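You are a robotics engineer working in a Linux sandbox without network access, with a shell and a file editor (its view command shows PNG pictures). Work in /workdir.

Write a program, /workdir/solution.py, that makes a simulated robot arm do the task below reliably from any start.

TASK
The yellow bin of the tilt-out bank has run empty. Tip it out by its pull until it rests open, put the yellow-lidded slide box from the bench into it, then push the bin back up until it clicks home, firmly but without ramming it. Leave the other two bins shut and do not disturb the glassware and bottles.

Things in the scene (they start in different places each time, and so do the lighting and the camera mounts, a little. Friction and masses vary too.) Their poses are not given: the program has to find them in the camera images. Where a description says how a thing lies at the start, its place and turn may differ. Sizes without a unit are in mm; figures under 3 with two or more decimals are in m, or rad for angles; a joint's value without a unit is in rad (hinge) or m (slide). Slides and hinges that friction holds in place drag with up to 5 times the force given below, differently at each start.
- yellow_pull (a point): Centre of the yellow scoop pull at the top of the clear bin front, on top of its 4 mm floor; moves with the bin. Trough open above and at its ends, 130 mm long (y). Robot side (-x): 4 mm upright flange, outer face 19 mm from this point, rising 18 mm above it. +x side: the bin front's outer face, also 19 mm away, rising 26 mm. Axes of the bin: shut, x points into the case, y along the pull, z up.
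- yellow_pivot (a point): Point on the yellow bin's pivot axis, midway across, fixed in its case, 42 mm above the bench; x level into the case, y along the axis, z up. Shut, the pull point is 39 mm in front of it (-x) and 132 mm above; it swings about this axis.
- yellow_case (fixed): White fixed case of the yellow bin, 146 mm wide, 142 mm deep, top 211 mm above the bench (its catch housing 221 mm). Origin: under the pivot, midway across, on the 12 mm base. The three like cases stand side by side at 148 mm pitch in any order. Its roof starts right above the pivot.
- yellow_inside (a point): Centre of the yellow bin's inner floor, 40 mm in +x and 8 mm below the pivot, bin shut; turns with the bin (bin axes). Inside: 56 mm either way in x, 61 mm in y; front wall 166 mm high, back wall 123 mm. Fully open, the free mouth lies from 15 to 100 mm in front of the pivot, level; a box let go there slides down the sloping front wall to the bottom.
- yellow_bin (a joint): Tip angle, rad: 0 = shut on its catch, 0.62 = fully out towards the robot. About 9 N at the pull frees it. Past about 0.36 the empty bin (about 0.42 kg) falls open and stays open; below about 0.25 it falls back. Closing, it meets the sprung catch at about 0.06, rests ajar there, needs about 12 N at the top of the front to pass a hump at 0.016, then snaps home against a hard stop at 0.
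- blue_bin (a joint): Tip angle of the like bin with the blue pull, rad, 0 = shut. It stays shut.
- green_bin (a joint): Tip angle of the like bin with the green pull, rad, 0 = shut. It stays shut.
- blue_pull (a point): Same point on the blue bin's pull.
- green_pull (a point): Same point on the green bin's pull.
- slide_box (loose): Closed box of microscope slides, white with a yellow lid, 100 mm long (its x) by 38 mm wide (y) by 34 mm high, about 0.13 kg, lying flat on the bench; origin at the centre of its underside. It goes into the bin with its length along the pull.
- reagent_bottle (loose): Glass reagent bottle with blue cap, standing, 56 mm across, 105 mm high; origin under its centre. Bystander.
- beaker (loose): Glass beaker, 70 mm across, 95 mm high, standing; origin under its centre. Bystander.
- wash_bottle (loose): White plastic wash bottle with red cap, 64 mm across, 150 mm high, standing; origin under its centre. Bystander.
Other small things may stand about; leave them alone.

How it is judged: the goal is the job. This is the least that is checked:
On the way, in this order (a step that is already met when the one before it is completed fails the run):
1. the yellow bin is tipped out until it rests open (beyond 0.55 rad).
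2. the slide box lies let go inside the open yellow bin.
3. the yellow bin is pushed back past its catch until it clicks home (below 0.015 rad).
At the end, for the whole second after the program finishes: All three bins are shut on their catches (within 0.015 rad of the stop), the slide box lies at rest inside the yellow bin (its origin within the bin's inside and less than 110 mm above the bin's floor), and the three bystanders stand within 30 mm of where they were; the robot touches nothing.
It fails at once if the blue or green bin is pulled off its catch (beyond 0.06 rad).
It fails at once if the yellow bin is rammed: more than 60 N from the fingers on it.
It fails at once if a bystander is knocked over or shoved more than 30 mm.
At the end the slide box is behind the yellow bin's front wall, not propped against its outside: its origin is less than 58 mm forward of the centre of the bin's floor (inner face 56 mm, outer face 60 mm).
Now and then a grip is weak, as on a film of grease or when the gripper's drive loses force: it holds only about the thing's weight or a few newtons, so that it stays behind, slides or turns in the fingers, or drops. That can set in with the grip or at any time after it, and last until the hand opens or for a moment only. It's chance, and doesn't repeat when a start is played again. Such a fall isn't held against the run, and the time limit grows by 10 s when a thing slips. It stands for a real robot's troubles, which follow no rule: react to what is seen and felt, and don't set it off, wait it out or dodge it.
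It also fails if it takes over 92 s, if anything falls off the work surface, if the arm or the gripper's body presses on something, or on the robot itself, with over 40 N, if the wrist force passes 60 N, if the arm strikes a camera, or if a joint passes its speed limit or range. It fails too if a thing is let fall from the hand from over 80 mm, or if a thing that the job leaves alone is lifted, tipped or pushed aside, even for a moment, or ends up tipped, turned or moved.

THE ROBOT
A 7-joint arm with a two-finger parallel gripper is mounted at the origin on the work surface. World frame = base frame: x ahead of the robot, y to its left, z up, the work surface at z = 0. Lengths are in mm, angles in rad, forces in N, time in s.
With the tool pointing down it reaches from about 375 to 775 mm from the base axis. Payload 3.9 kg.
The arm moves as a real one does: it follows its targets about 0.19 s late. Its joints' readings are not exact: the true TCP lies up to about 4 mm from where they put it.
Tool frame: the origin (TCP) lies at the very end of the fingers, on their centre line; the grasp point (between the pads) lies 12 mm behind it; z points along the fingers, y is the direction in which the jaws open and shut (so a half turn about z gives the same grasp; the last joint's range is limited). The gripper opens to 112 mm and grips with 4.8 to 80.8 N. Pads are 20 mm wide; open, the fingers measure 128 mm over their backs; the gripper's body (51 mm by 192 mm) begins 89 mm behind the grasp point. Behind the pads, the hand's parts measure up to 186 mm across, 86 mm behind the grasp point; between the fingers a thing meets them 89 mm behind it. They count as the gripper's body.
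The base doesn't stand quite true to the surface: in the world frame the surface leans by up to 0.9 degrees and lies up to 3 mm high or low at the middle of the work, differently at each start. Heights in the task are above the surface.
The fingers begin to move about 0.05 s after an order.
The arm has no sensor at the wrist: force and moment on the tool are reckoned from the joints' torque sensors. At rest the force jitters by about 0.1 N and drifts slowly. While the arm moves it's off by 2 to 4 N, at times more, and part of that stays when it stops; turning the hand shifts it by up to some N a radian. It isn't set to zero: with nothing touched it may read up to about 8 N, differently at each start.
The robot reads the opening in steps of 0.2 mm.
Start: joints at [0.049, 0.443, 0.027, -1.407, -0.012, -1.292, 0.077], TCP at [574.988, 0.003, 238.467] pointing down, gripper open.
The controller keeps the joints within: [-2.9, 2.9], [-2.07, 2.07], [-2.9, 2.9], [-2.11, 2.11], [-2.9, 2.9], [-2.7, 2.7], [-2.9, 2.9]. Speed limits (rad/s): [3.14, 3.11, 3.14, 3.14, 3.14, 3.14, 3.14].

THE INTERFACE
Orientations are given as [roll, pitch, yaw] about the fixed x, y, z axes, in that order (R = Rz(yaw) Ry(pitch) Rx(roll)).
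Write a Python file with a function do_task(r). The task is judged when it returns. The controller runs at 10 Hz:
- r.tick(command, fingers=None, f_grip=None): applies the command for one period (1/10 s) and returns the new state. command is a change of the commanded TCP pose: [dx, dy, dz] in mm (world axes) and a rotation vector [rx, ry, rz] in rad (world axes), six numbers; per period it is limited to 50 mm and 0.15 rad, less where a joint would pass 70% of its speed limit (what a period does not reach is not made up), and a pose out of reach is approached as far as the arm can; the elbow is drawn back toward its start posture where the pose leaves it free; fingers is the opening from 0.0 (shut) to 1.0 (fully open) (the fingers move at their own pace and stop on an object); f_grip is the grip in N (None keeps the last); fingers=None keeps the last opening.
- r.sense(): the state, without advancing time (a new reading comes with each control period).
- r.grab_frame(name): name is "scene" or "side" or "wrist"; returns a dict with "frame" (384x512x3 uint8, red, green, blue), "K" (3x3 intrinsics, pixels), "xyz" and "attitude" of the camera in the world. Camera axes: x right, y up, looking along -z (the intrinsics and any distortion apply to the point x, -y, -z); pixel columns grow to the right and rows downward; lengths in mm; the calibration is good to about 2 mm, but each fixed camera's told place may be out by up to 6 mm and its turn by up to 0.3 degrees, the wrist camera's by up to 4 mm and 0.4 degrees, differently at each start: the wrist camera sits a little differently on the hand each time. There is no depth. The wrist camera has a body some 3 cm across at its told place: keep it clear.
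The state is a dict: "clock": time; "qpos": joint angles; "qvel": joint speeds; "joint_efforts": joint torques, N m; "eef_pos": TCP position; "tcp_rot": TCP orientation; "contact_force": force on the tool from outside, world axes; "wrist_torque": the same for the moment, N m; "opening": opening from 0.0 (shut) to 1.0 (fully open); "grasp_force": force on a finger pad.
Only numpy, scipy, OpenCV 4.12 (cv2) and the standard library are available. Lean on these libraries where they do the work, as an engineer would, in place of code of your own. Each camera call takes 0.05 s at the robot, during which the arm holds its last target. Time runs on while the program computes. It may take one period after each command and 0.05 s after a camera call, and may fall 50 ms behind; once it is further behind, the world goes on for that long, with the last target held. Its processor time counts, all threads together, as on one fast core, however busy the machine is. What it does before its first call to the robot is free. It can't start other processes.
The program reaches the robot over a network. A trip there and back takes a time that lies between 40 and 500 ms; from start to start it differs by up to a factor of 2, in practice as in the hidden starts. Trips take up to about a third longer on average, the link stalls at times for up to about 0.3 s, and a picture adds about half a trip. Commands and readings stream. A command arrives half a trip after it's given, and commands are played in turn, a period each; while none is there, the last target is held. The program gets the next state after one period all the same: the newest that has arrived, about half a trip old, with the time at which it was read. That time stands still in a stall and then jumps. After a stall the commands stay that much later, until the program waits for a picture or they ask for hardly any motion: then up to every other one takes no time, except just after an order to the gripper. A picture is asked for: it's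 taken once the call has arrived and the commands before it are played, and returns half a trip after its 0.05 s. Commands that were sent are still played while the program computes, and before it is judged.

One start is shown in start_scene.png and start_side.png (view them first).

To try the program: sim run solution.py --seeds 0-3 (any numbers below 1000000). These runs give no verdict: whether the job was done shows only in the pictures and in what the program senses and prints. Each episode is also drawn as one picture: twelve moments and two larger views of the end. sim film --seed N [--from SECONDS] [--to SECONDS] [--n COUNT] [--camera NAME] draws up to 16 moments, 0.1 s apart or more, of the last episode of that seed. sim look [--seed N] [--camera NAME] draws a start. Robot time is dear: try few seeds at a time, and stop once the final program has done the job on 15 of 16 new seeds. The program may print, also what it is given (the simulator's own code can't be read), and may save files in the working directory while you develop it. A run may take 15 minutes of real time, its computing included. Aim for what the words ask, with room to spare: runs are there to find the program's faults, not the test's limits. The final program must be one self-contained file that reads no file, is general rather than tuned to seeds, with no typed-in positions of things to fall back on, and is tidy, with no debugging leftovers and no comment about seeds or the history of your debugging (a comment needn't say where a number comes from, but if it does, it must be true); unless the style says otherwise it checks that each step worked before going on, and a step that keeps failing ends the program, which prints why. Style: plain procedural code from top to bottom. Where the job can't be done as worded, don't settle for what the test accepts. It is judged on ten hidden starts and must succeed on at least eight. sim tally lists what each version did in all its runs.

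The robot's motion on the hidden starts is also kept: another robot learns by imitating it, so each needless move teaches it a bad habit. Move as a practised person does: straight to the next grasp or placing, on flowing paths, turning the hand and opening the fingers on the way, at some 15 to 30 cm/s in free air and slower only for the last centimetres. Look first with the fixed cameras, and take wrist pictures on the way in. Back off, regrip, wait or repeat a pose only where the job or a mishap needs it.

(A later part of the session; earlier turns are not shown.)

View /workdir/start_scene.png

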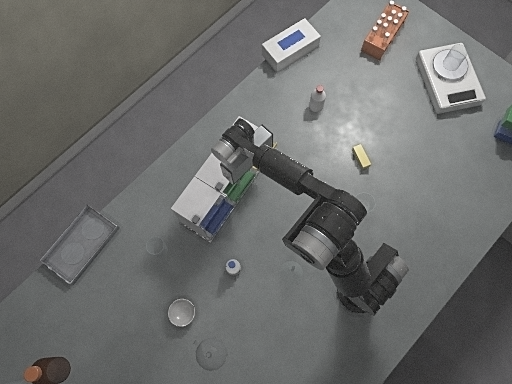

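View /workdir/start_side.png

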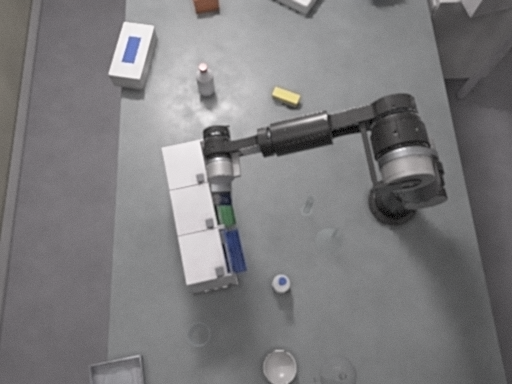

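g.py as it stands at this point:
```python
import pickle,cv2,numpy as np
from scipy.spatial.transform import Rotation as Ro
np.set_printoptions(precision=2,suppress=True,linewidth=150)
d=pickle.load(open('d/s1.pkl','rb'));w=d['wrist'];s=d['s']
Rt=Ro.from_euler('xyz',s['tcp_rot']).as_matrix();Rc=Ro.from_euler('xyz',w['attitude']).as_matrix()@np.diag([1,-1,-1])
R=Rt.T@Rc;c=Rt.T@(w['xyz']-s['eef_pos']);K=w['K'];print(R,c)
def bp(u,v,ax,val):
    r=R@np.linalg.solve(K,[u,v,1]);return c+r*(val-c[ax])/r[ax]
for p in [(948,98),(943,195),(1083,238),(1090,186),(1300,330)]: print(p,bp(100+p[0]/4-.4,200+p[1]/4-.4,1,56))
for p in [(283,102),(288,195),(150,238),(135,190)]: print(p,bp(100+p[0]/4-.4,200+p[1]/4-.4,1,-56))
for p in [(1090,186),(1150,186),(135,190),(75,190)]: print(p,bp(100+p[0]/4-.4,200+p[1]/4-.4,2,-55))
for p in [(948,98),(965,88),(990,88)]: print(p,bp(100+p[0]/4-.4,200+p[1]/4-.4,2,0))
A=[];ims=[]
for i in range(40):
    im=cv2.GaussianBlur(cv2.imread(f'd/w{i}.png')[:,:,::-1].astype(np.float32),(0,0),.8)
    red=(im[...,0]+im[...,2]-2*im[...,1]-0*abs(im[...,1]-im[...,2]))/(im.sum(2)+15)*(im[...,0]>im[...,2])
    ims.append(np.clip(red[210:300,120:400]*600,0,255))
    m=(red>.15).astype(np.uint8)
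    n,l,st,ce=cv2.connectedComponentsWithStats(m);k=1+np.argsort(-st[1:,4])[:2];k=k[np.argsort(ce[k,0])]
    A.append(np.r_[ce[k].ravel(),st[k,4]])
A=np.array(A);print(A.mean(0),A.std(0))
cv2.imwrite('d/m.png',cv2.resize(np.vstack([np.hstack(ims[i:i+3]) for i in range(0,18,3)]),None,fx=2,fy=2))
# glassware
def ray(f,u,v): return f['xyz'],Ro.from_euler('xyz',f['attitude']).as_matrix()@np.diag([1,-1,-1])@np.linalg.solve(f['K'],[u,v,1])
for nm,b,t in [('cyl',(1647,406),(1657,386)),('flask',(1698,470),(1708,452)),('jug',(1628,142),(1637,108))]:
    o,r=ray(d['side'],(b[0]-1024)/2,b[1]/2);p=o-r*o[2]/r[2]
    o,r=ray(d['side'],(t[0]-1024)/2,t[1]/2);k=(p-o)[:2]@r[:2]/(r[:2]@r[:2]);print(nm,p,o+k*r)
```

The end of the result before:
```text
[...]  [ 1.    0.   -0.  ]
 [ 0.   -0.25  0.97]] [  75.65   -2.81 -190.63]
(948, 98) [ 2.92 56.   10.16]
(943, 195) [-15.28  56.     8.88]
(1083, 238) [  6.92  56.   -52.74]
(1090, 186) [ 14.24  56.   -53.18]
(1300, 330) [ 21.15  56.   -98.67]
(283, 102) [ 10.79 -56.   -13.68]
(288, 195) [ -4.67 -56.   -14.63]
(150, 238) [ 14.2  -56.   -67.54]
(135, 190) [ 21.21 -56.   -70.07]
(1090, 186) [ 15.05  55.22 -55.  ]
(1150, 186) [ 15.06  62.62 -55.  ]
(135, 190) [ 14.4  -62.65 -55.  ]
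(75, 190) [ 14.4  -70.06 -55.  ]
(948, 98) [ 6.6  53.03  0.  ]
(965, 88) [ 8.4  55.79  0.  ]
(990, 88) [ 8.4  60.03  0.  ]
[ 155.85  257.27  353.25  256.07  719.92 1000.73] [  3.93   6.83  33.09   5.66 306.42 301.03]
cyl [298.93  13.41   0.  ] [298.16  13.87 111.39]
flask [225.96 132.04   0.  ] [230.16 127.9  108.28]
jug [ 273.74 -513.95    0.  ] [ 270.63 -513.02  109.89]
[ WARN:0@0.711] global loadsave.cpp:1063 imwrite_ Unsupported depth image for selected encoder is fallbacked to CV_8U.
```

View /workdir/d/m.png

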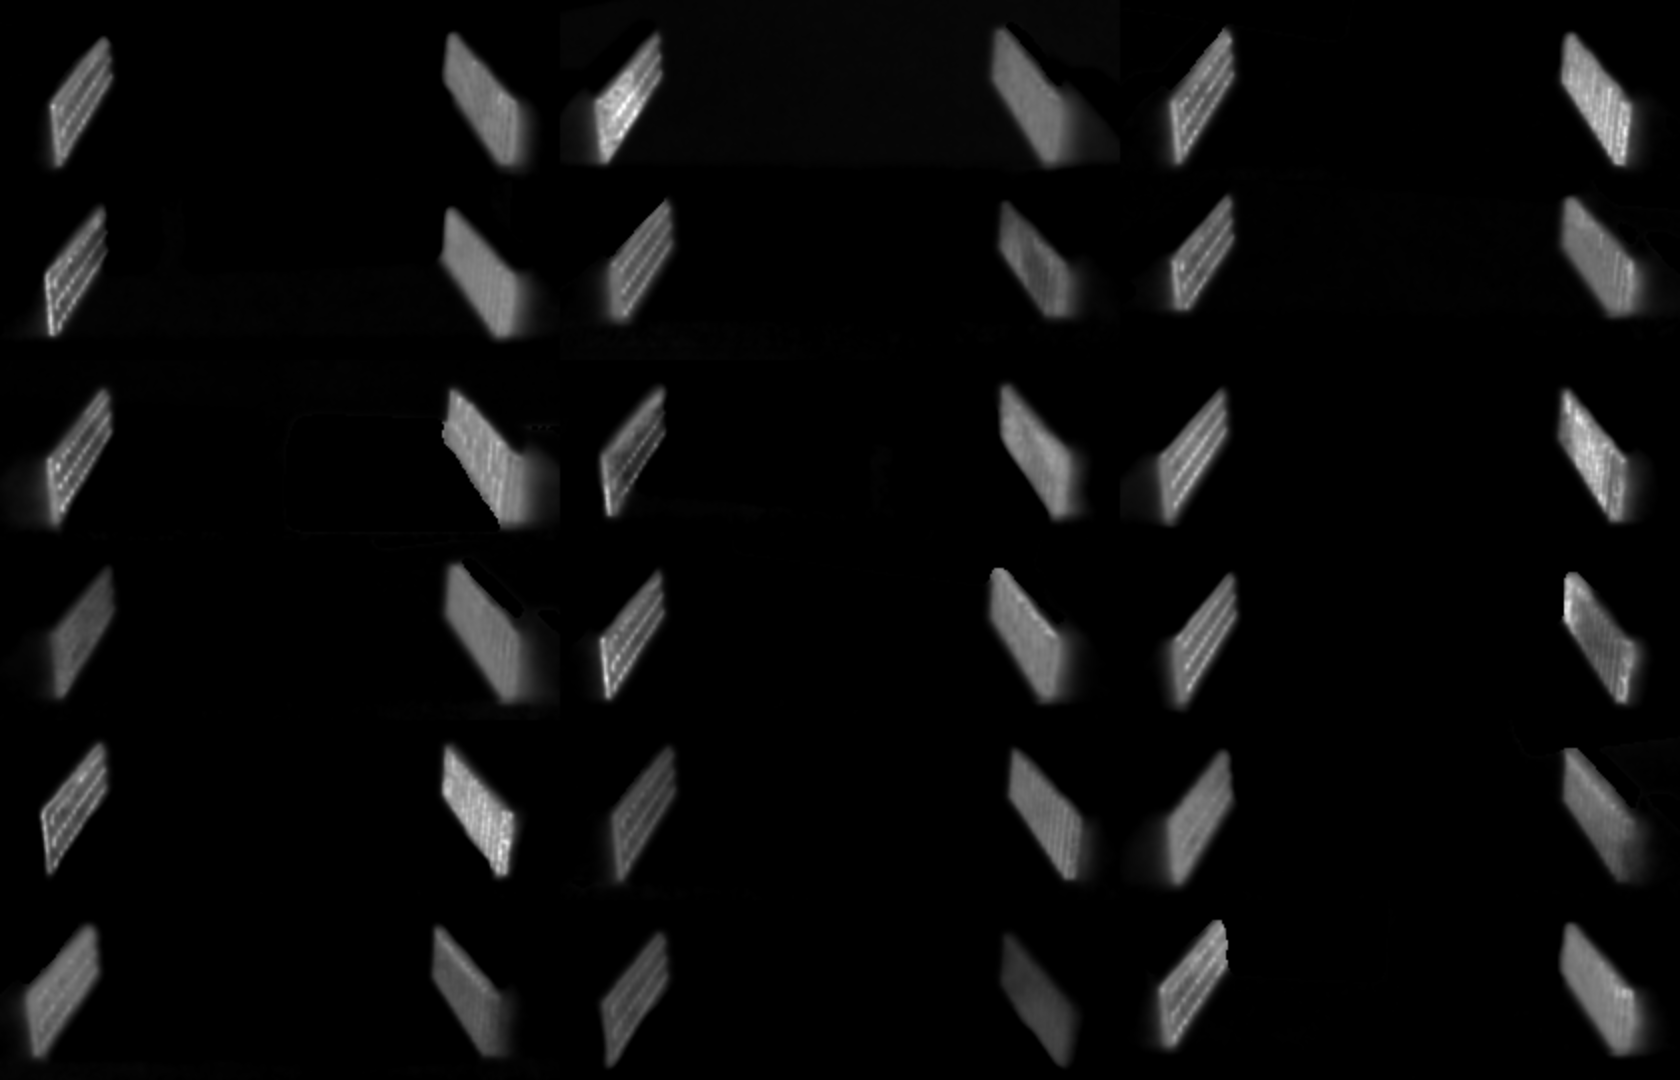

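```bash
cd /workdir; cat > part1.py <<'E'
"""Refill the yellow tilt-out bin: tip it open, put the slide box in, push it home.

Units are mm, rad, N and s. A frame is a 4x4 matrix. The case frame lies on the yellow
bin's pivot (x into the case, y along the axis, z up); the bin frame is the case frame
turned by the tip angle. A hand pose is [x, y, z, lean_x, lean_y, yaw]: pointing down,
turned by yaw, then leant by a level rotation vector.
"""
import itertools

import cv2
import numpy as np
from scipy import ndimage, optimize
from scipy.spatial.transform import Rotation

# The bank, measured from a bin's pivot.
PITCH = 148.0
PIVOT_HEIGHT = 42.0
ROOF = 169.0
FULLY_OPEN = 0.62
PULL_PARTS = [((-58, -65, 128), (-54, 65, 150)),    # flange
              ((-58, -65, 128), (-20, 65, 132)),    # floor
              ((-21, -65, 128), (-19, 65, 158)),    # back
              ((-21, -65, 154), (-15, 65, 159))]    # cap on the bin front

# The slide box, measured from the centre of its top face.
BOX_HEIGHT = 34.0
BOX_LID = ((-50, -19, -12), (50, 19, 0))

JAW_SPAN = 112.0
PERIOD = 0.1


# ---------------------------------------------------------------- geometry

def frame(position=(0, 0, 0), rotvec=(0, 0, 0)):
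    result = np.eye(4)
    result[:3, :3] = Rotation.from_rotvec(rotvec).as_matrix()
    result[:3, 3] = position
    return result


def rpy_frame(position, rpy):
    return frame(position, Rotation.from_euler("xyz", rpy).as_rotvec())


def transform(matrix, points):
    return np.asarray(points, float) @ matrix[:3, :3].T + matrix[:3, 3]


def heading(matrix):
    return np.arctan2(matrix[1, 0], matrix[0, 0])


def corners(block):
    return np.array(list(itertools.product(*zip(*block))), float)


def bin_frame(case, angle):
    return case @ frame(rotvec=(0, -angle, 0))


def hand_frame(pose):
    return frame(pose[:3], (pose[3], pose[4], 0)) @ rpy_frame((0, 0, 0), (np.pi, 0, pose[5]))


# ---------------------------------------------------------------- pictures

def make_view(shot):
    """A picture as its camera (x right, y down, z ahead) and one map for each colour."""
    red, green, blue = cv2.split(cv2.GaussianBlur(shot["frame"].astype(np.float32), (0, 0), 0.7))
    total = red + green + blue + 15
    return {"K": np.asarray(shot["K"]),
            "camera": rpy_frame(shot["xyz"], shot["attitude"]) @ frame(rotvec=(np.pi, 0, 0)),
            "mount": None,
            "bright": 0.3 * np.log(red + green + 10),
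            "red": np.maximum(red + np.minimum(blue, green) - 2 * green, 0) / total,
            "yellow": np.maximum(np.minimum(red, green) - blue - 0.3 * abs(red - green), 0) / total,
            "green": np.maximum(green - np.maximum(red, blue), 0) / total,
            "blue": np.maximum(blue - np.maximum(red, green), 0) / total}


def project(view, points):
    rays = (points - view["camera"][:3, 3]) @ view["camera"][:3, :3] @ view["K"].T
    return rays[..., :2] / np.maximum(rays[..., 2:], 1.0)


def sample(image, pixels):
    return ndimage.map_coordinates(image, [pixels[..., 1], pixels[..., 0]], order=1, output=np.float32)


def silhouette(view, matrix, blocks):
    """Mask of the pixels that blocks, given in the frame `matrix`, cover."""
    mask = np.zeros(view["bright"].shape, np.uint8)
    for block in blocks:
        pixels = project(view, transform(matrix, corners(block)))
        cv2.fillConvexPoly(mask, cv2.convexHull(np.int32(16 * pixels)), 1, shift=4)
    return mask


def unhidden(view, opening):
    """Mask of the pixels that the hand doesn't cover in the wrist camera."""
    if view["mount"] is None:
        return np.ones(view["bright"].shape, np.uint8)
    gap = opening * JAW_SPAN / 2
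    blocks = [((-150, -200, -170), (25, 200, -106)), ((-20, -96, -106), (22, 96, -98))]
    for side in (-1, 1):
        blocks += [((-10, side * gap, -60), (11, side * (gap + 8), 0)),
                   ((-18, side * gap, -98), (18, side * (gap + 9), -58))]
    hand = silhouette(view, view["camera"] @ np.linalg.inv(view["mount"]), blocks)
    return 1 - cv2.dilate(hand, np.ones((5, 5), np.uint8))


def top_view(view, image, matrix, xs, ys):
    """The image laid onto the plane z = 0 of a frame; rows go along x, columns along y."""
    grid = np.stack(np.meshgrid(xs, ys, [0.0], indexing="ij"), -1)[:, :, 0]
    pixels = project(view, transform(matrix, grid)).astype(np.float32)
    return cv2.remap(image.astype(np.float32), pixels, None, cv2.INTER_LINEAR)


def colour_mask(view, colour):
    return np.clip((view[colour] - 0.025) / 0.03, 0, 1) * view["clear"]


def fit_edges(view, guess, edges, spread, reaches):
    """Move a frame until its model edges lie on the picture's.

    An edge is (start, end, inward, map): the map is higher on the inward side. `spread` says
    how far the guess may be out (3 shifts, 3 turns), `reaches` how many pixels to search in
    each round. Returns the frame and the share of the visible edges that were found.
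    """
    points, along, inward, maps = [], [], [], []
    for start, end, side, name in edges:
        span = np.subtract(end, start, dtype=float)
        count = max(3, int(np.linalg.norm(span) / 4))
        points += list(np.linspace(start, end, count + 2)[1:-1])
        along += [span / np.linalg.norm(span)] * count
        inward += [side] * count
        maps += [name] * count
    points, maps = np.array(points), np.array(maps)

    def moved(x):
        return guess @ frame(x[:3] * spread[:3], x[3:] * spread[3:])

    def misses(x):
        return np.sum((project(view, transform(moved(x), points)) - found) * normal, 1)[usable]

    x = np.zeros(6)
    for reach in reaches:
        pixels, ahead, inside = (project(view, transform(moved(x), points + d)) for d in (0, along, inward))
        normal = (ahead - pixels)[:, ::-1] * (1, -1)
        normal /= np.linalg.norm(normal, axis=1, keepdims=True)
        normal *= np.sign(np.sum(normal * (inside - pixels), 1, keepdims=True))
        steps = np.arange(-reach - 1, reach + 1.1, 0.25)
        lines = pixels[:, None] + steps[:, None] * normal[:, None]
        profile = np.zeros(lines.shape[:2])
        for name in set(maps):
            profile[maps == name] = sample(view[name], lines[maps == name])
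        clear = ndimage.minimum_filter1d(sample(view["clear"], lines), 17, axis=1) > 0.99
        rise = ndimage.gaussian_filter1d(profile, 2.5, axis=1, order=1) * clear
        found = pixels + steps[rise.argmax(1), None] * normal
        visible = clear[:, len(steps) // 2]
        usable = visible & (rise.max(1) > 0.007)
        if usable.sum() < 10:
            return guess, 0.0
        x = optimize.least_squares(lambda x: np.r_[misses(x), x], x, loss="soft_l1", f_scale=0.6,
                                   max_nfev=20, ftol=1e-4).x
    return moved(x), np.sum(abs(misses(x)) < 1.5) / visible.sum()


def calibrate_mount(view, tool):
    """Where the wrist camera really sits on the hand, from the red pads of the open fingers."""
    edges = []
    for y in (-JAW_SPAN / 2, JAW_SPAN / 2):
        edges += [((-8, y, -2), (8, y, -2), (0, 0, -1), "red"),
                  ((-10, y, -4), (-10, y, -50), (1, 0, 0), "red"),
                  ((10, y, -4), (10, y, -50), (-1, 0, 0), "red")]
    seen, share = fit_edges(view, tool, edges, np.array([3, 3, 3, 0.003, 0.003, 0.003]), (12, 5, 3))
    if share < 0.4:
        raise RuntimeError("the wrist camera doesn't see the finger pads")
    return np.linalg.inv(seen) @ view["camera"]


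# ---------------------------------------------------------------- finding the bank

def search_bank(views):
    """Rough frame of the middle bin's pivot, and the pulls' colours from -y to +y."""
    cell = 4.0
    xs, ys = np.arange(350, 850, cell), np.arange(-600, 600, cell)
    level = frame((0, 0, PIVOT_HEIGHT + 143))
    votes = {colour: sum(top_view(v, colour_mask(v, colour) - 0.2 * v["clear"], level, xs, ys) for v in views)
             for colour in ("yellow", "green", "blue")}
    best = (-np.inf,)
    for yaw in np.arange(-0.6, 0.61, 0.04):
        turn = cv2.getRotationMatrix2D((len(ys) / 2, len(xs) / 2), -np.degrees(yaw), 1)
        pulls = {colour: cv2.blur(cv2.warpAffine(image, turn, (len(ys), len(xs))), (33, 11))
                 for colour, image in votes.items()}
        for order in itertools.permutations(pulls):
            score = sum(np.roll(pulls[colour], round((1 - i) * PITCH / cell), 1) for i, colour in enumerate(order))
            _, peak, _, place = cv2.minMaxLoc(score)
            if peak > best[0]:
                best = (peak, yaw, order, cv2.invertAffineTransform(turn) @ (*place, 1))
    _, yaw, order, (column, row) = best
    pull = frame((xs[0] + row * cell, ys[0] + column * cell, PIVOT_HEIGHT), (0, 0, yaw))
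    return pull @ frame((37, 0, 0)), order


def pull_edges(y, colour):
    return [((-15, y - 62, 159), (-15, y + 62, 159), (-1, 0, 0), colour),
            ((-58, y - 62, 150), (-58, y + 62, 150), (1, 0, 0), colour)]


def find_bank(views):
    """The yellow bin's case frame, and the y of the bank's middle in that frame."""
    guess, order = search_bank(views)
    edges = []
    for i, colour in enumerate(order):
        y = (i - 1) * PITCH
        edges += pull_edges(y, colour)
        edges += [((0, y - 66, ROOF), (0, y + 66, ROOF), (1, 0, 0), "bright"),
                  ((-15, y - 73, ROOF), (118, y - 73, ROOF), (0, 1, 0), "bright"),
                  ((-15, y + 73, ROOF), (118, y + 73, ROOF), (0, -1, 0), "bright")]
    middle, share = fit_edges(views[-1], guess, edges, np.array([10, 10, 5, 0.006, 0.006, 0.05]), (14, 7, 3))
    if share < 0.5:
        raise RuntimeError("the bank of bins isn't to be seen")
    offset = (order.index("yellow") - 1) * PITCH
    pivot = transform(middle, (0, offset, 140)) - (0, 0, 140)
    return frame(pivot, (0, 0, heading(middle))), -offset
E
cat > t1.py <<'E'
import pickle,time,os,sys,part1 as S
from part1 import *
np.set_printoptions(precision=2,suppress=True,linewidth=170)
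d1=pickle.load(open('d/s1.pkl','rb'))
log=[];of=S.fit_edges
def fe(v,g,e,*a):
    o=of(v,g,e,*a);log.append((dict(v),g,e,o));return o
S.fit_edges=fe
ims=[];M=[]
for i in range(40):
    if os.path.exists(f'd/s{i}.pkl'): d=pickle.load(open(f'd/s{i}.pkl','rb'));names=['scene','side','wrist']
    else: d={'s':d1['s'],'wrist':dict(d1['wrist'],frame=cv2.imread(f'd/w{i}.png')[:,:,::-1])};names=['wrist']
    t=time.process_time();vs=[make_view(d[n]) for n in names]
    for v in vs:v['clear']=unhidden(v,1)
    tool=rpy_frame(d['s']['eef_pos'],d['s']['tcp_rot']);w=vs[-1];log.clear()
    m=calibrate_mount(w,tool);dm=(m-np.linalg.inv(tool)@w['camera'])[:3,3];M.append(dm);w['mount']=m;w['camera']=tool@m;w['clear']=unhidden(w,1)
    try: c,o=find_bank(vs)
    except RuntimeError as e: print(e)
    g=np.linalg.inv(log[1][1])@log[1][3][0]
    print(i,dm,'%.2f'%log[0][3][1],c[:3,3],'%.3f'%heading(c),o,'%.2f'%log[1][3][1],g[:3,3],np.degrees(Rotation.from_matrix(g[:3,:3]).as_rotvec()),'%.2fs'%(time.process_time()-t))
    im=cv2.resize((d['wrist']['frame'][:,:,::-1]*(.75+.25*w['clear'][...,None])).astype(np.uint8),None,fx=2,fy=2,interpolation=cv2.INTER_CUBIC)
    for v,g,e,(T,_) in log:
        for a,b,*_ in e:
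            for p in project(v,transform(T,np.linspace(a,b,15))): cv2.circle(im,tuple(np.int32(np.round(p*2+.5))),1,(255,0,255),-1)
    ims.append(im[:620])
print(np.mean(M,0),np.std(M,0))
k=[1,2,6,12,13,16];cv2.imwrite('d/m.png',np.vstack([np.hstack([ims[k[j]],ims[k[j+1]]]) for j in (0,2,4)]))
E
python3 t1.py
```

View /workdir/d/m.png

```text
0 [ 0.13 -0.03  3.52] 0.96 [ 583.3  -135.17   41.32] -0.194 148.0 0.71 [ 7.96  0.2  -0.62] [-0.01 -2.2   0.34] 0.12s
1 [-0.26  3.32  1.96] 0.77 [629.83 135.23  38.12] 0.214 -148.0 0.54 [-0.47  1.37 -2.54] [-0.51 -0.12  0.82] 0.09s
2 [0.4  0.33 1.39] 0.96 [606.94 -67.73  38.5 ] -0.169 148.0 0.63 [ 2.99 -3.03 -2.23] [ 0.53 -2.36  4.08] 0.10s
3 [-2.15  0.95  5.  ] 0.87 [591.67 121.56  39.42] 0.052 -148.0 0.66 [ 0.07  2.34 -3.14] [ 0.22 -0.32  0.68] 0.10s
4 [-2.87  1.05 -0.43] 0.81 [628.29 -62.23  41.23] -0.166 -0.0 0.55 [ 4.26 -1.3  -0.76] [-0.15 -0.58 -0.37] 0.07s
5 [-4.59  0.25  0.27] 0.94 [630.58 -15.25  38.11] -0.080 -0.0 0.53 [ 7.51 -0.3  -3.72] [ 0.19 -2.79  0.01] 0.07s
6 [-1.95 -0.22  5.12] 0.92 [563.81  75.56  43.32] -0.039 -0.0 0.82 [-3.97  2.76  1.33] [0.29 0.73 0.05] 0.07s
7 [-2.12  1.67  3.07] 0.83 [574.49  45.77  43.35] -0.102 -0.0 0.79 [0.37 1.24 1.36] [ 0.68 -0.18 -1.23] 0.07s
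8 [-0.93  1.71  3.48] 0.81 [669.46 -39.09  39.5 ] 0.145 148.0 0.51 [-3.    8.34 -3.  ] [-0.2   0.26  1.41] 0.09s
the bank of bins isn't to be seen
9 [-2.21 -0.61  2.38] 0.67 [669.46 -39.09  39.5 ] 0.145 148.0 0.48 [ 6.23  1.93 -3.81] [-0.31 -1.61  0.4 ] 0.07s
10 [-0.17  3.51 -0.11] 0.96 [ 603.87 -181.72   44.45] -0.132 148.0 0.55 [ 4.44 -4.39 -3.25] [-2.24 -1.07  1.58] 0.07s
11 [ 1.01 -0.02  1.07] 0.90 [ 565.89 -259.13   41.02] -0.188 148.0 0.69 [ 9.33 -3.63 -3.82] [-1.18 -3.19  0.63] 0.08s
12 [-2.46  2.14  7.  ] 0.75 [560.49 110.37  40.12] -0.131 -0.0 0.69 [-2.36  0.86 -1.87] [ 0.01 -0.44 -0.62] 0.07s
13 [-1.97 -0.78  4.73] 0.85 [ 655.01 -168.49   44.44] -0.094 148.0 0.51 [-0.31 -5.78 -3.84] [-2.49 -0.12 -0.83] 0.07s
14 [-0.74 -0.27  2.62] 0.88 [606.9   36.69  39.34] 0.166 -148.0 0.59 [ 5.88  3.43 -7.01] [ 1.73 -1.35  0.35] 0.07s
15 [-2.71  4.45  3.76] 0.96 [ 617.59 -229.45   35.78] -0.185 148.0 0.67 [-1.04  1.14 -3.42] [1.06 1.08 0.86] 0.07s
16 [-0.1   1.75  1.62] 0.54 [550.6  103.43  45.29] -0.055 -0.0 0.67 [-8.71 -1.49  3.29] [-0.26  0.09  1.45] 0.08s
17 [-4.13  0.61  2.11] 0.92 [597.55 -78.88  41.77] -0.039 148.0 0.57 [5.84 3.27 2.17] [ 0.9  -1.81  0.1 ] 0.07s
18 [0.58 0.9  5.2 ] 0.87 [578.7   -4.77  41.1 ] -0.167 -0.0 0.56 [ 2.86 -5.63 -0.75] [-0.62 -2.51 -0.41] 0.08s
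19 [-1.06  3.22  1.96] 0.83 [656.13  53.27  42.83] -0.181 -0.0 0.54 [9.42 3.82 0.95] [ 0.96 -2.24 -1.16] 0.07s
the bank of bins isn't to be seen
20 [-2.27  0.8   3.78] 0.87 [656.13  53.27  42.83] -0.181 -0.0 0.49 [ 2.29  9.77 -1.02] [ 2.65 -0.61 -0.55] 0.07s
21 [-3.38  0.51  3.21] 0.67 [574.    47.78  41.11] -0.164 -0.0 0.75 [-5.   -2.42 -0.89] [-0.59  0.29 -0.2 ] 0.06s
22 [-0.67  0.36  0.81] 0.65 [ 600.12 -126.5    38.88] 0.084 148.0 0.61 [-0.87 -2.31 -3.34] [-0.08 -0.31  0.24] 0.06s
23 [-0.87  0.65  5.9 ] 0.73 [587.12   5.8   44.11] -0.159 -0.0 0.64 [-0.99 -0.62  2.11] [-0.12  0.14  0.07] 0.06s
24 [-5.11  3.59 -0.22] 0.71 [578.06 -83.23  42.75] 0.023 148.0 0.71 [-3.1   2.97  3.14] [ 0.92 -0.52  1.32] 0.07s
25 [0.1  3.62 1.73] 0.79 [657.05  17.2   41.38] -0.045 -148.0 0.57 [-2.63 -5.33  0.27] [-0.33  1.35 -0.26] 0.07s
26 [1.31 2.43 2.77] 0.79 [542.62 196.85  39.87] 0.105 -148.0 0.74 [-5.07  1.56 -2.88] [0.29 0.09 1.4 ] 0.07s
27 [-2.33 -0.88  0.26] 0.58 [ 647.34 -127.54   46.83] -0.061 148.0 0.59 [-1.04 -1.7   4.68] [-0.06  0.66 -1.23] 0.07s
28 [-3.49  2.38  0.43] 0.69 [561.29 -63.17  44.47] -0.193 148.0 0.70 [ 3.22 -0.04  3.14] [ 0.25 -0.64 -1.86] 0.08s
the bank of bins isn't to be seen
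29 [-0.25  0.52  3.7 ] 0.94 [561.29 -63.17  44.47] -0.193 148.0 0.07 [-0.33  0.    0.05] [-0.   -0.   -0.37] 0.07s
30 [-0.14  0.94  0.61] 0.79 [548.37 254.01  39.91] 0.054 -148.0 0.74 [-4.69 -0.24 -1.92] [-0.06 -0.7   0.78] 0.07s
31 [-3.77 -1.27  3.35] 0.71 [597.64 -72.68  41.44] -0.000 148.0 0.64 [6.47 0.26 0.5 ] [ 0.39 -1.58  0.01] 0.07s
32 [-2.21  1.88  4.41] 0.88 [530.02 -35.51  42.57] -0.067 148.0 0.84 [-3.62 -8.58  1.01] [ 0.17 -0.1   0.75] 0.07s
33 [-5.3   1.34  1.43] 0.98 [ 640.78 -119.96   38.23] -0.096 148.0 0.69 [10.27 -1.58 -4.67] [-0.48 -3.54 -0.91] 0.07s
34 [0.58 2.94 1.11] 0.79 [635.62 -43.8   38.81] 0.084 -0.0 0.53 [ 2.78 -1.71 -3.17] [ 0.33 -0.73  0.22] 0.07s
35 [0.84 0.51 0.83] 0.73 [526.95 173.9   42.15] 0.215 -148.0 0.75 [-4.65  2.91 -1.85] [ 0.79 -0.47  0.87] 0.07s
36 [-2.62 -0.73 -0.2 ] 0.81 [575.25   9.73  42.58] -0.029 -0.0 0.59 [-0.08 -2.33  0.58] [-0.02  0.14 -1.67] 0.07s
37 [-1.27  1.9  -0.33] 0.92 [634.24 242.07  35.55] 0.101 -148.0 0.67 [ 7.59  2.01 -4.01] [-0.9  -2.69 -1.11] 0.07s
38 [-0.18  0.44  2.73] 0.73 [607.16 118.73  42.07] 0.072 -148.0 0.60 [ 0.31 -3.65  1.6 ] [-0.59  0.05 -0.46] 0.07s
39 [-3.23 -0.3   1.88] 0.71 [571.69 207.97  47.38] -0.069 -148.0 0.78 [-2.98  1.54  2.45] [ 1.14 -0.33 -1.64] 0.07s
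[-1.56  1.14  2.35] [1.72 1.42 1.86]
```

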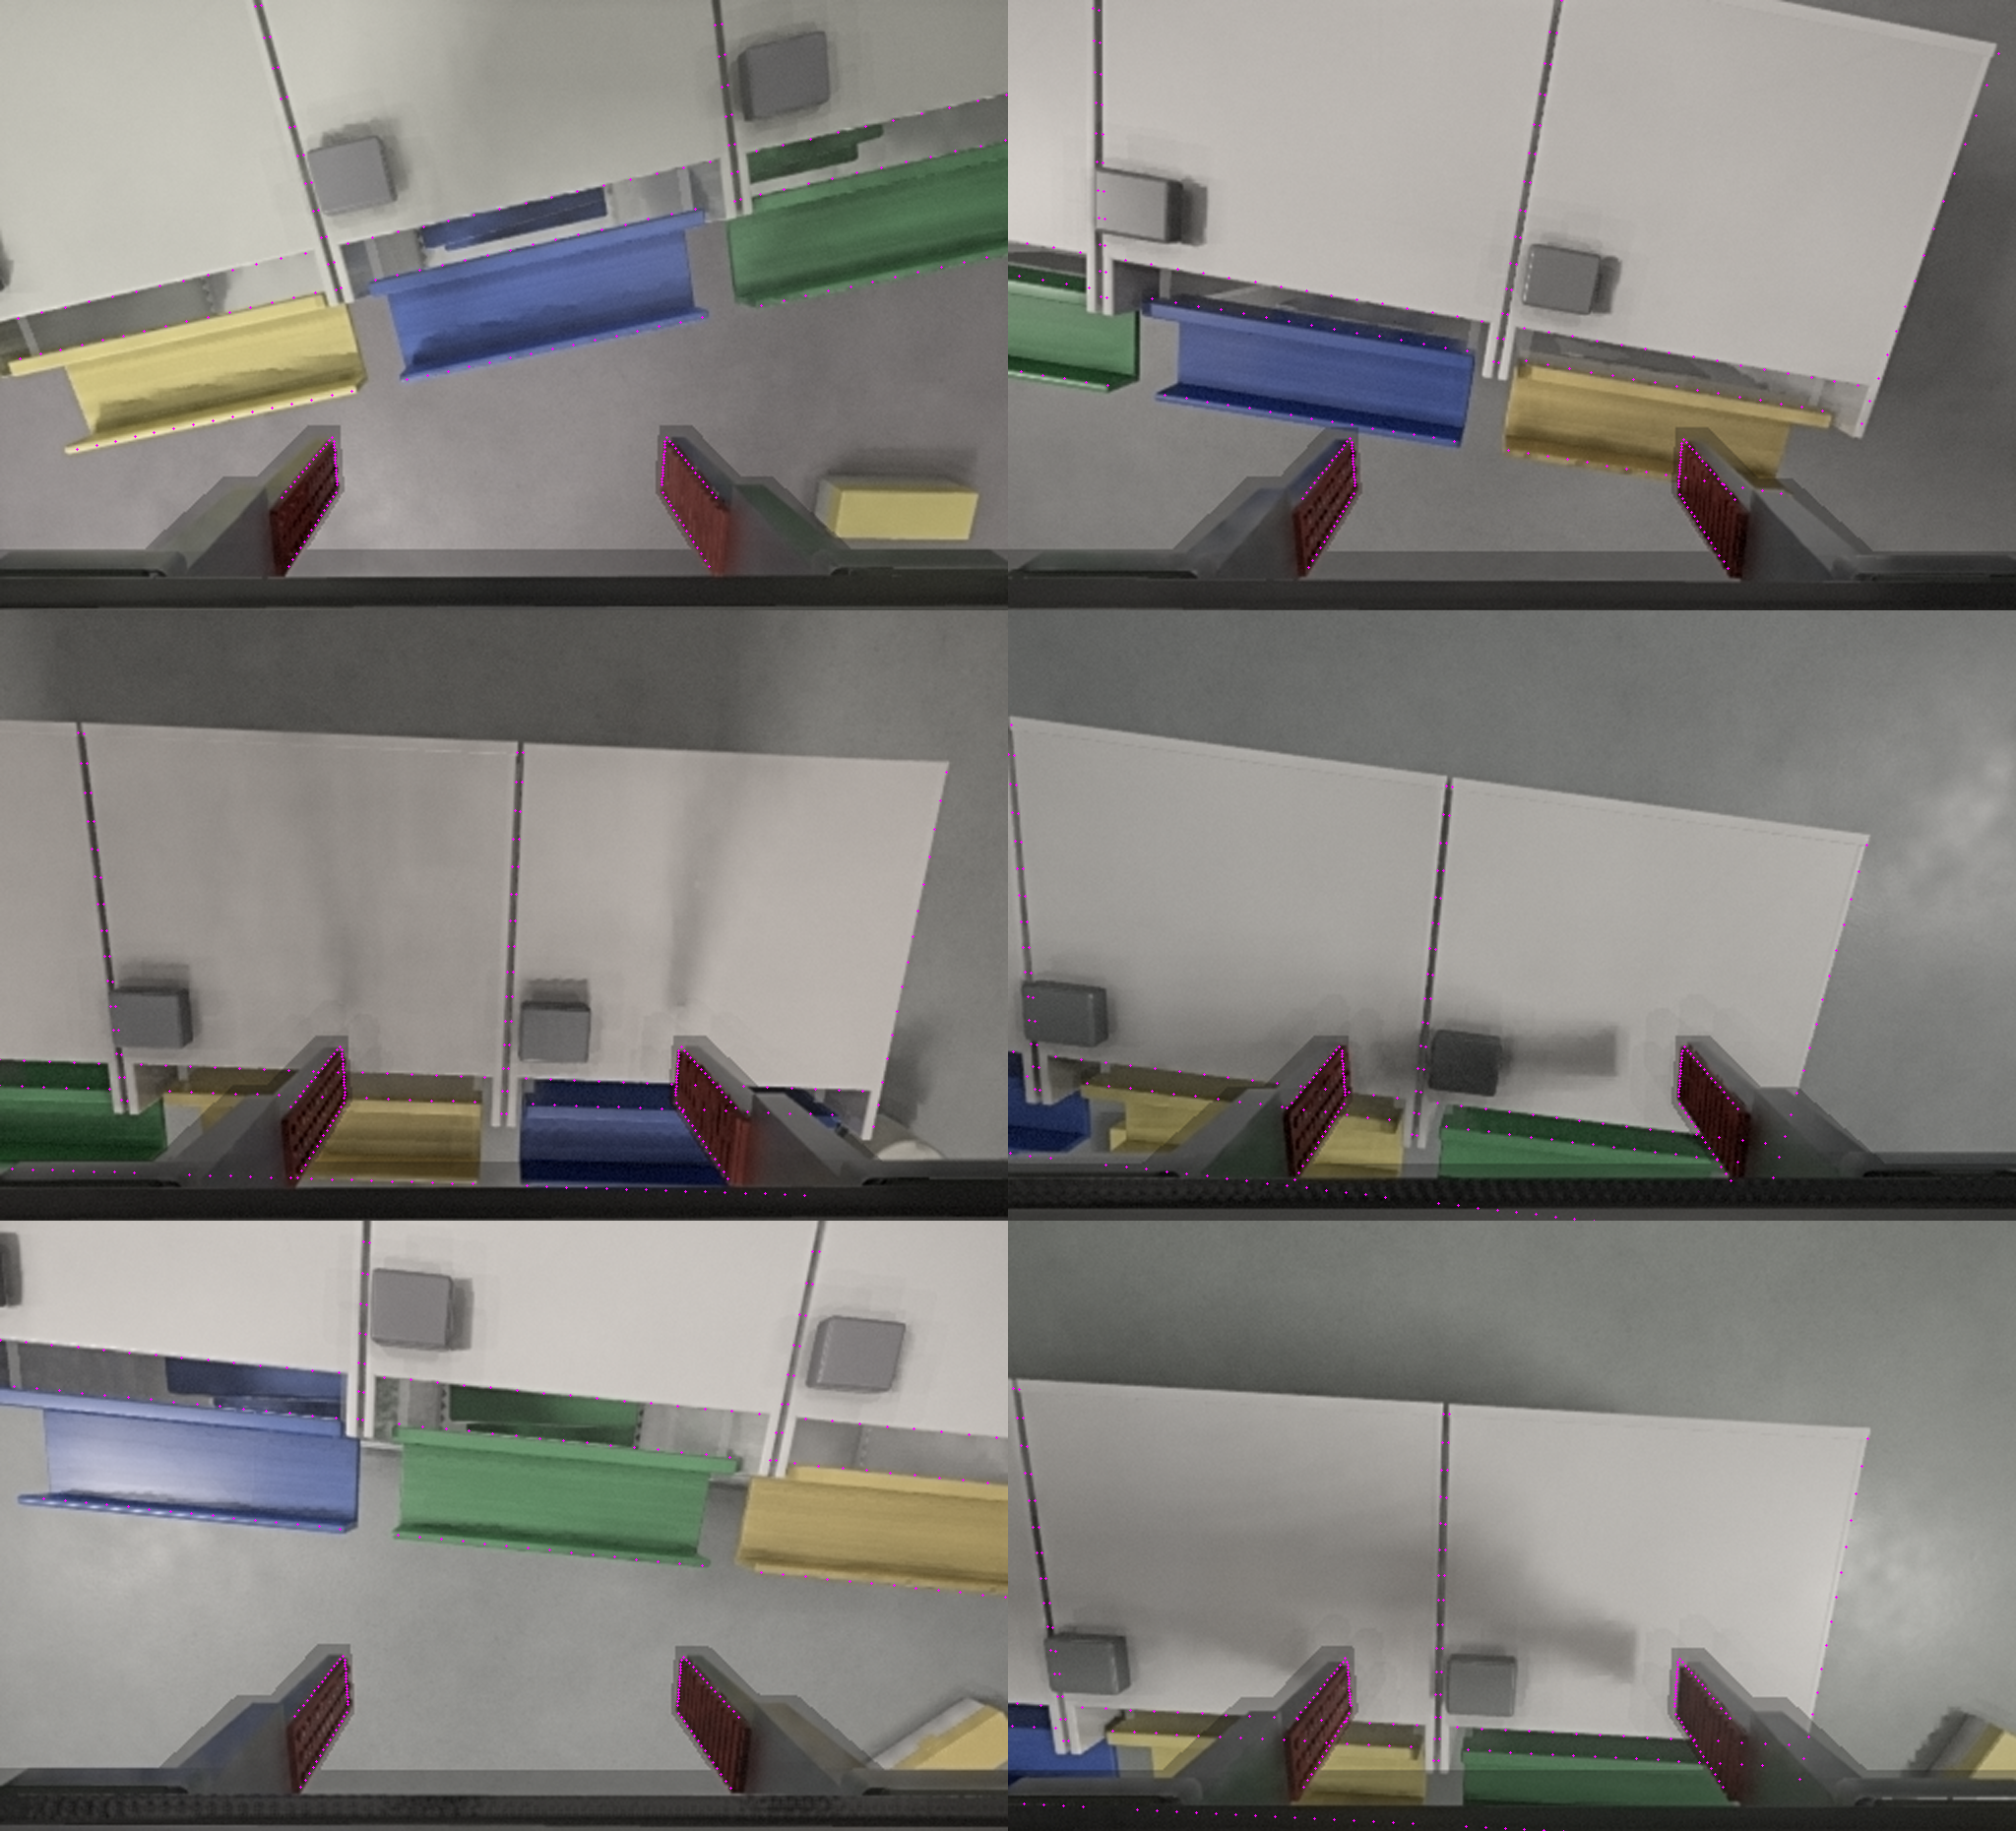

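```bash
cd /workdir; cat > t2.py <<'E'
import pickle,part1 as S
from part1 import *
np.set_printoptions(precision=3,suppress=True,linewidth=170)
d1=pickle.load(open('d/s1.pkl','rb'));tool=rpy_frame(d1['s']['eef_pos'],d1['s']['tcp_rot'])
log=[];of=S.fit_edges
def fe(v,g,e,*a):
    o=of(v,g,e,*a);log.append(o[0]);return o
S.fit_edges=fe
def meas(v,T,e,reach=3.5):
    a,b,side,name=e;P=np.linspace(a,b,25);al=np.subtract(b,a)/100
    px,ah,ins=(project(v,transform(T,P+d)) for d in (0,al,side))
    n=(ah-px)[:,::-1]*(1,-1);n/=np.linalg.norm(n,axis=1,keepdims=True);n*=np.sign(np.sum(n*(ins-px),1,keepdims=True))
    st=np.arange(-reach-2,reach+2,.1);L=px[:,None]+st[:,None]*n[:,None]
    r=ndimage.gaussian_filter1d(sample(v[name],L),6,axis=1,order=1)*(abs(st)<reach);ok=(sample(v['clear'],L).min(1)>.99)&(r.max(1)>.0015)
    return P[ok],(px+st[r.argmax(1),None]*n)[ok],n[ok],r.max(1)[ok]*2.5
B=[];PD=[]
for i in range(40):
    if i==29: continue
    w=make_view(dict(d1['wrist'],frame=cv2.imread(f'd/w{i}.png')[:,:,::-1]));w['clear']=unhidden(w,1);log.clear()
    m=calibrate_mount(w,tool);w0=dict(w);E=[]
    for y in (-56,56):
        E+=[((-8,y,-2),(8,y,-2),(0,0,-1),'red'),((-10,y,-4),(-10,y,-50),(1,0,0),'red'),((10,y,-6),(10,y,-50),(-1,0,0),'red')]
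    PD.append((w0,log[0],[(k,e[2])+meas(w0,log[0],e) for k,e in enumerate(E)]))
    w['mount']=m;w['camera']=tool@m;w['clear']=unhidden(w,1)
    try: find_bank([w])
    except: pass
    _,order=search_bank([w]);o=[]
    for j,c in enumerate(order):
        y=(j-1)*148
        E=pull_edges(y,c)+[((0,y-66,ROOF),(0,y+66,ROOF),(1,0,0),'bright'),((-15,y-73,ROOF),(118,y-73,ROOF),(0,1,0),'bright'),((-15,y+73,ROOF),(118,y+73,ROOF),(0,-1,0),'bright'),((122,y-66,ROOF),(122,y+66,ROOF),(-1,0,0),'bright')]
        o+=[(k,e[2])+meas(w,log[1],e) for k,e in enumerate(E) if not(k==0 and transform(log[1],e[0])[0]<625)]
    B.append((w,log[1],o))
def run(D,sp,usek,fix):
    def res(x,split=False):
        R=[];ks=[]
        for j,(v,T,o) in enumerate(D):
            p=x[7+6*j:13+6*j];T0=tool if D is PD else frame(T[:3,3],(0,0,heading(T)));TT=T0@frame(p[:3],p[3:]/100)
            for k,side,P,f,n,_ in o:
                px=project(v,transform(TT,P+x[k]*np.array(side)));q=(px-v['K'][:2,2])/v['K'][0,0]
                px=px+q*v['K'][0,0]*usek*x[6]/100*(q**2).sum(1,keepdims=True)
                R.append(((px-f)*n).sum(1));ks.append([k]*len(P))
            R.append(p/sp);ks.append([-1]*6)
        R.append(x[:7]*fix);ks.append([-1]*7)
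        return (np.concatenate(R),np.concatenate(ks)) if split else np.concatenate(R)
    x=np.zeros(7+6*len(D));sp_=np.zeros((len(res(x)),len(x)),bool);sp_[:,:7]=1;a=0
    for j,(v,T,o) in enumerate(D):
        n=sum(len(e[2]) for e in o)+6;sp_[a:a+n,7+6*j:13+6*j]=1;a+=n
    x=optimize.least_squares(res,x,jac_sparsity=sp_,max_nfev=15,x_scale='jac').x
    x=optimize.least_squares(res,x,jac_sparsity=sp_,loss='soft_l1',f_scale=.4,max_nfev=60,x_scale='jac').x
    r,k=res(x,1);print('inward offs,k1%',x[:7]);print(' mad',[round(float(np.median(abs(r[k==i]))),2) for i in range(6)],[int((k==i).sum()) for i in range(6)]);p=x[7:].reshape(-1,6);print(' mean',p.mean(0),'sd',p.std(0))
    print(' rise',[np.percentile(np.concatenate([e[5] for d in D for e in d[2] if e[0]==i]),[10,50]) for i in range(6)])
run(PD,np.array([6,6,6,.6,.6,.6]),0,.01)
run(B,np.array([99,99,99,1,1,99]),0,np.array([.01,.01,30,.01,.01,.01,.01]))
run(B,np.array([99,99,99,1,1,99]),1,np.array([.01,.01,30,.01,.01,.01,.01]))
E
python3 t2.py
```

View /workdir/d/w29.png

```text
inward offs,k1% [ 0.573  2.539 -1.19   2.388  1.811 -1.535  0.   ]
 mad [0.39, 0.29, 0.28, 0.16, 0.41, 0.99] [941, 972, 946, 955, 975, 948]
 mean [-0.063 -1.267 -0.756  0.076  0.065 -0.067] sd [1.716 1.511 1.831 0.83  0.387 0.476]
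 rise [array([0.006, 0.01 ]), array([0.009, 0.013]), array([0.007, 0.012]), array([0.008, 0.014]), array([0.009, 0.014]), array([0.008, 0.012])]
inward offs,k1% [ -0.473   1.636  -0.     15.727 -15.451   0.68    0.   ]
 mad [0.6, 0.58, 0.28, 0.17, 0.19, 0.11] [510, 1373, 1993, 1906, 1539, 911]
 mean [ -3.289 -15.396   0.962   0.261   0.668   0.007] sd [3.645 1.577 0.879 1.576 2.978 0.219]
 rise [array([0.004, 0.006]), array([0.004, 0.007]), array([0.011, 0.02 ]), array([0.011, 0.018]), array([0.01 , 0.019]), array([0.009, 0.013])]
inward offs,k1% [-0.476  1.642 -0.     8.972 -8.697  0.683 -0.007]
 mad [0.6, 0.58, 0.28, 0.18, 0.19, 0.11] [510, 1373, 1993, 1906, 1539, 911]
 mean [-3.278 -8.623  0.985  0.274  0.664  0.006] sd [3.641 1.61  0.886 1.594 2.978 0.219]
 rise [array([0.004, 0.006]), array([0.004, 0.007]), array([0.011, 0.02 ]), array([0.011, 0.018]), array([0.01 , 0.019]), array([0.009, 0.013])]
```

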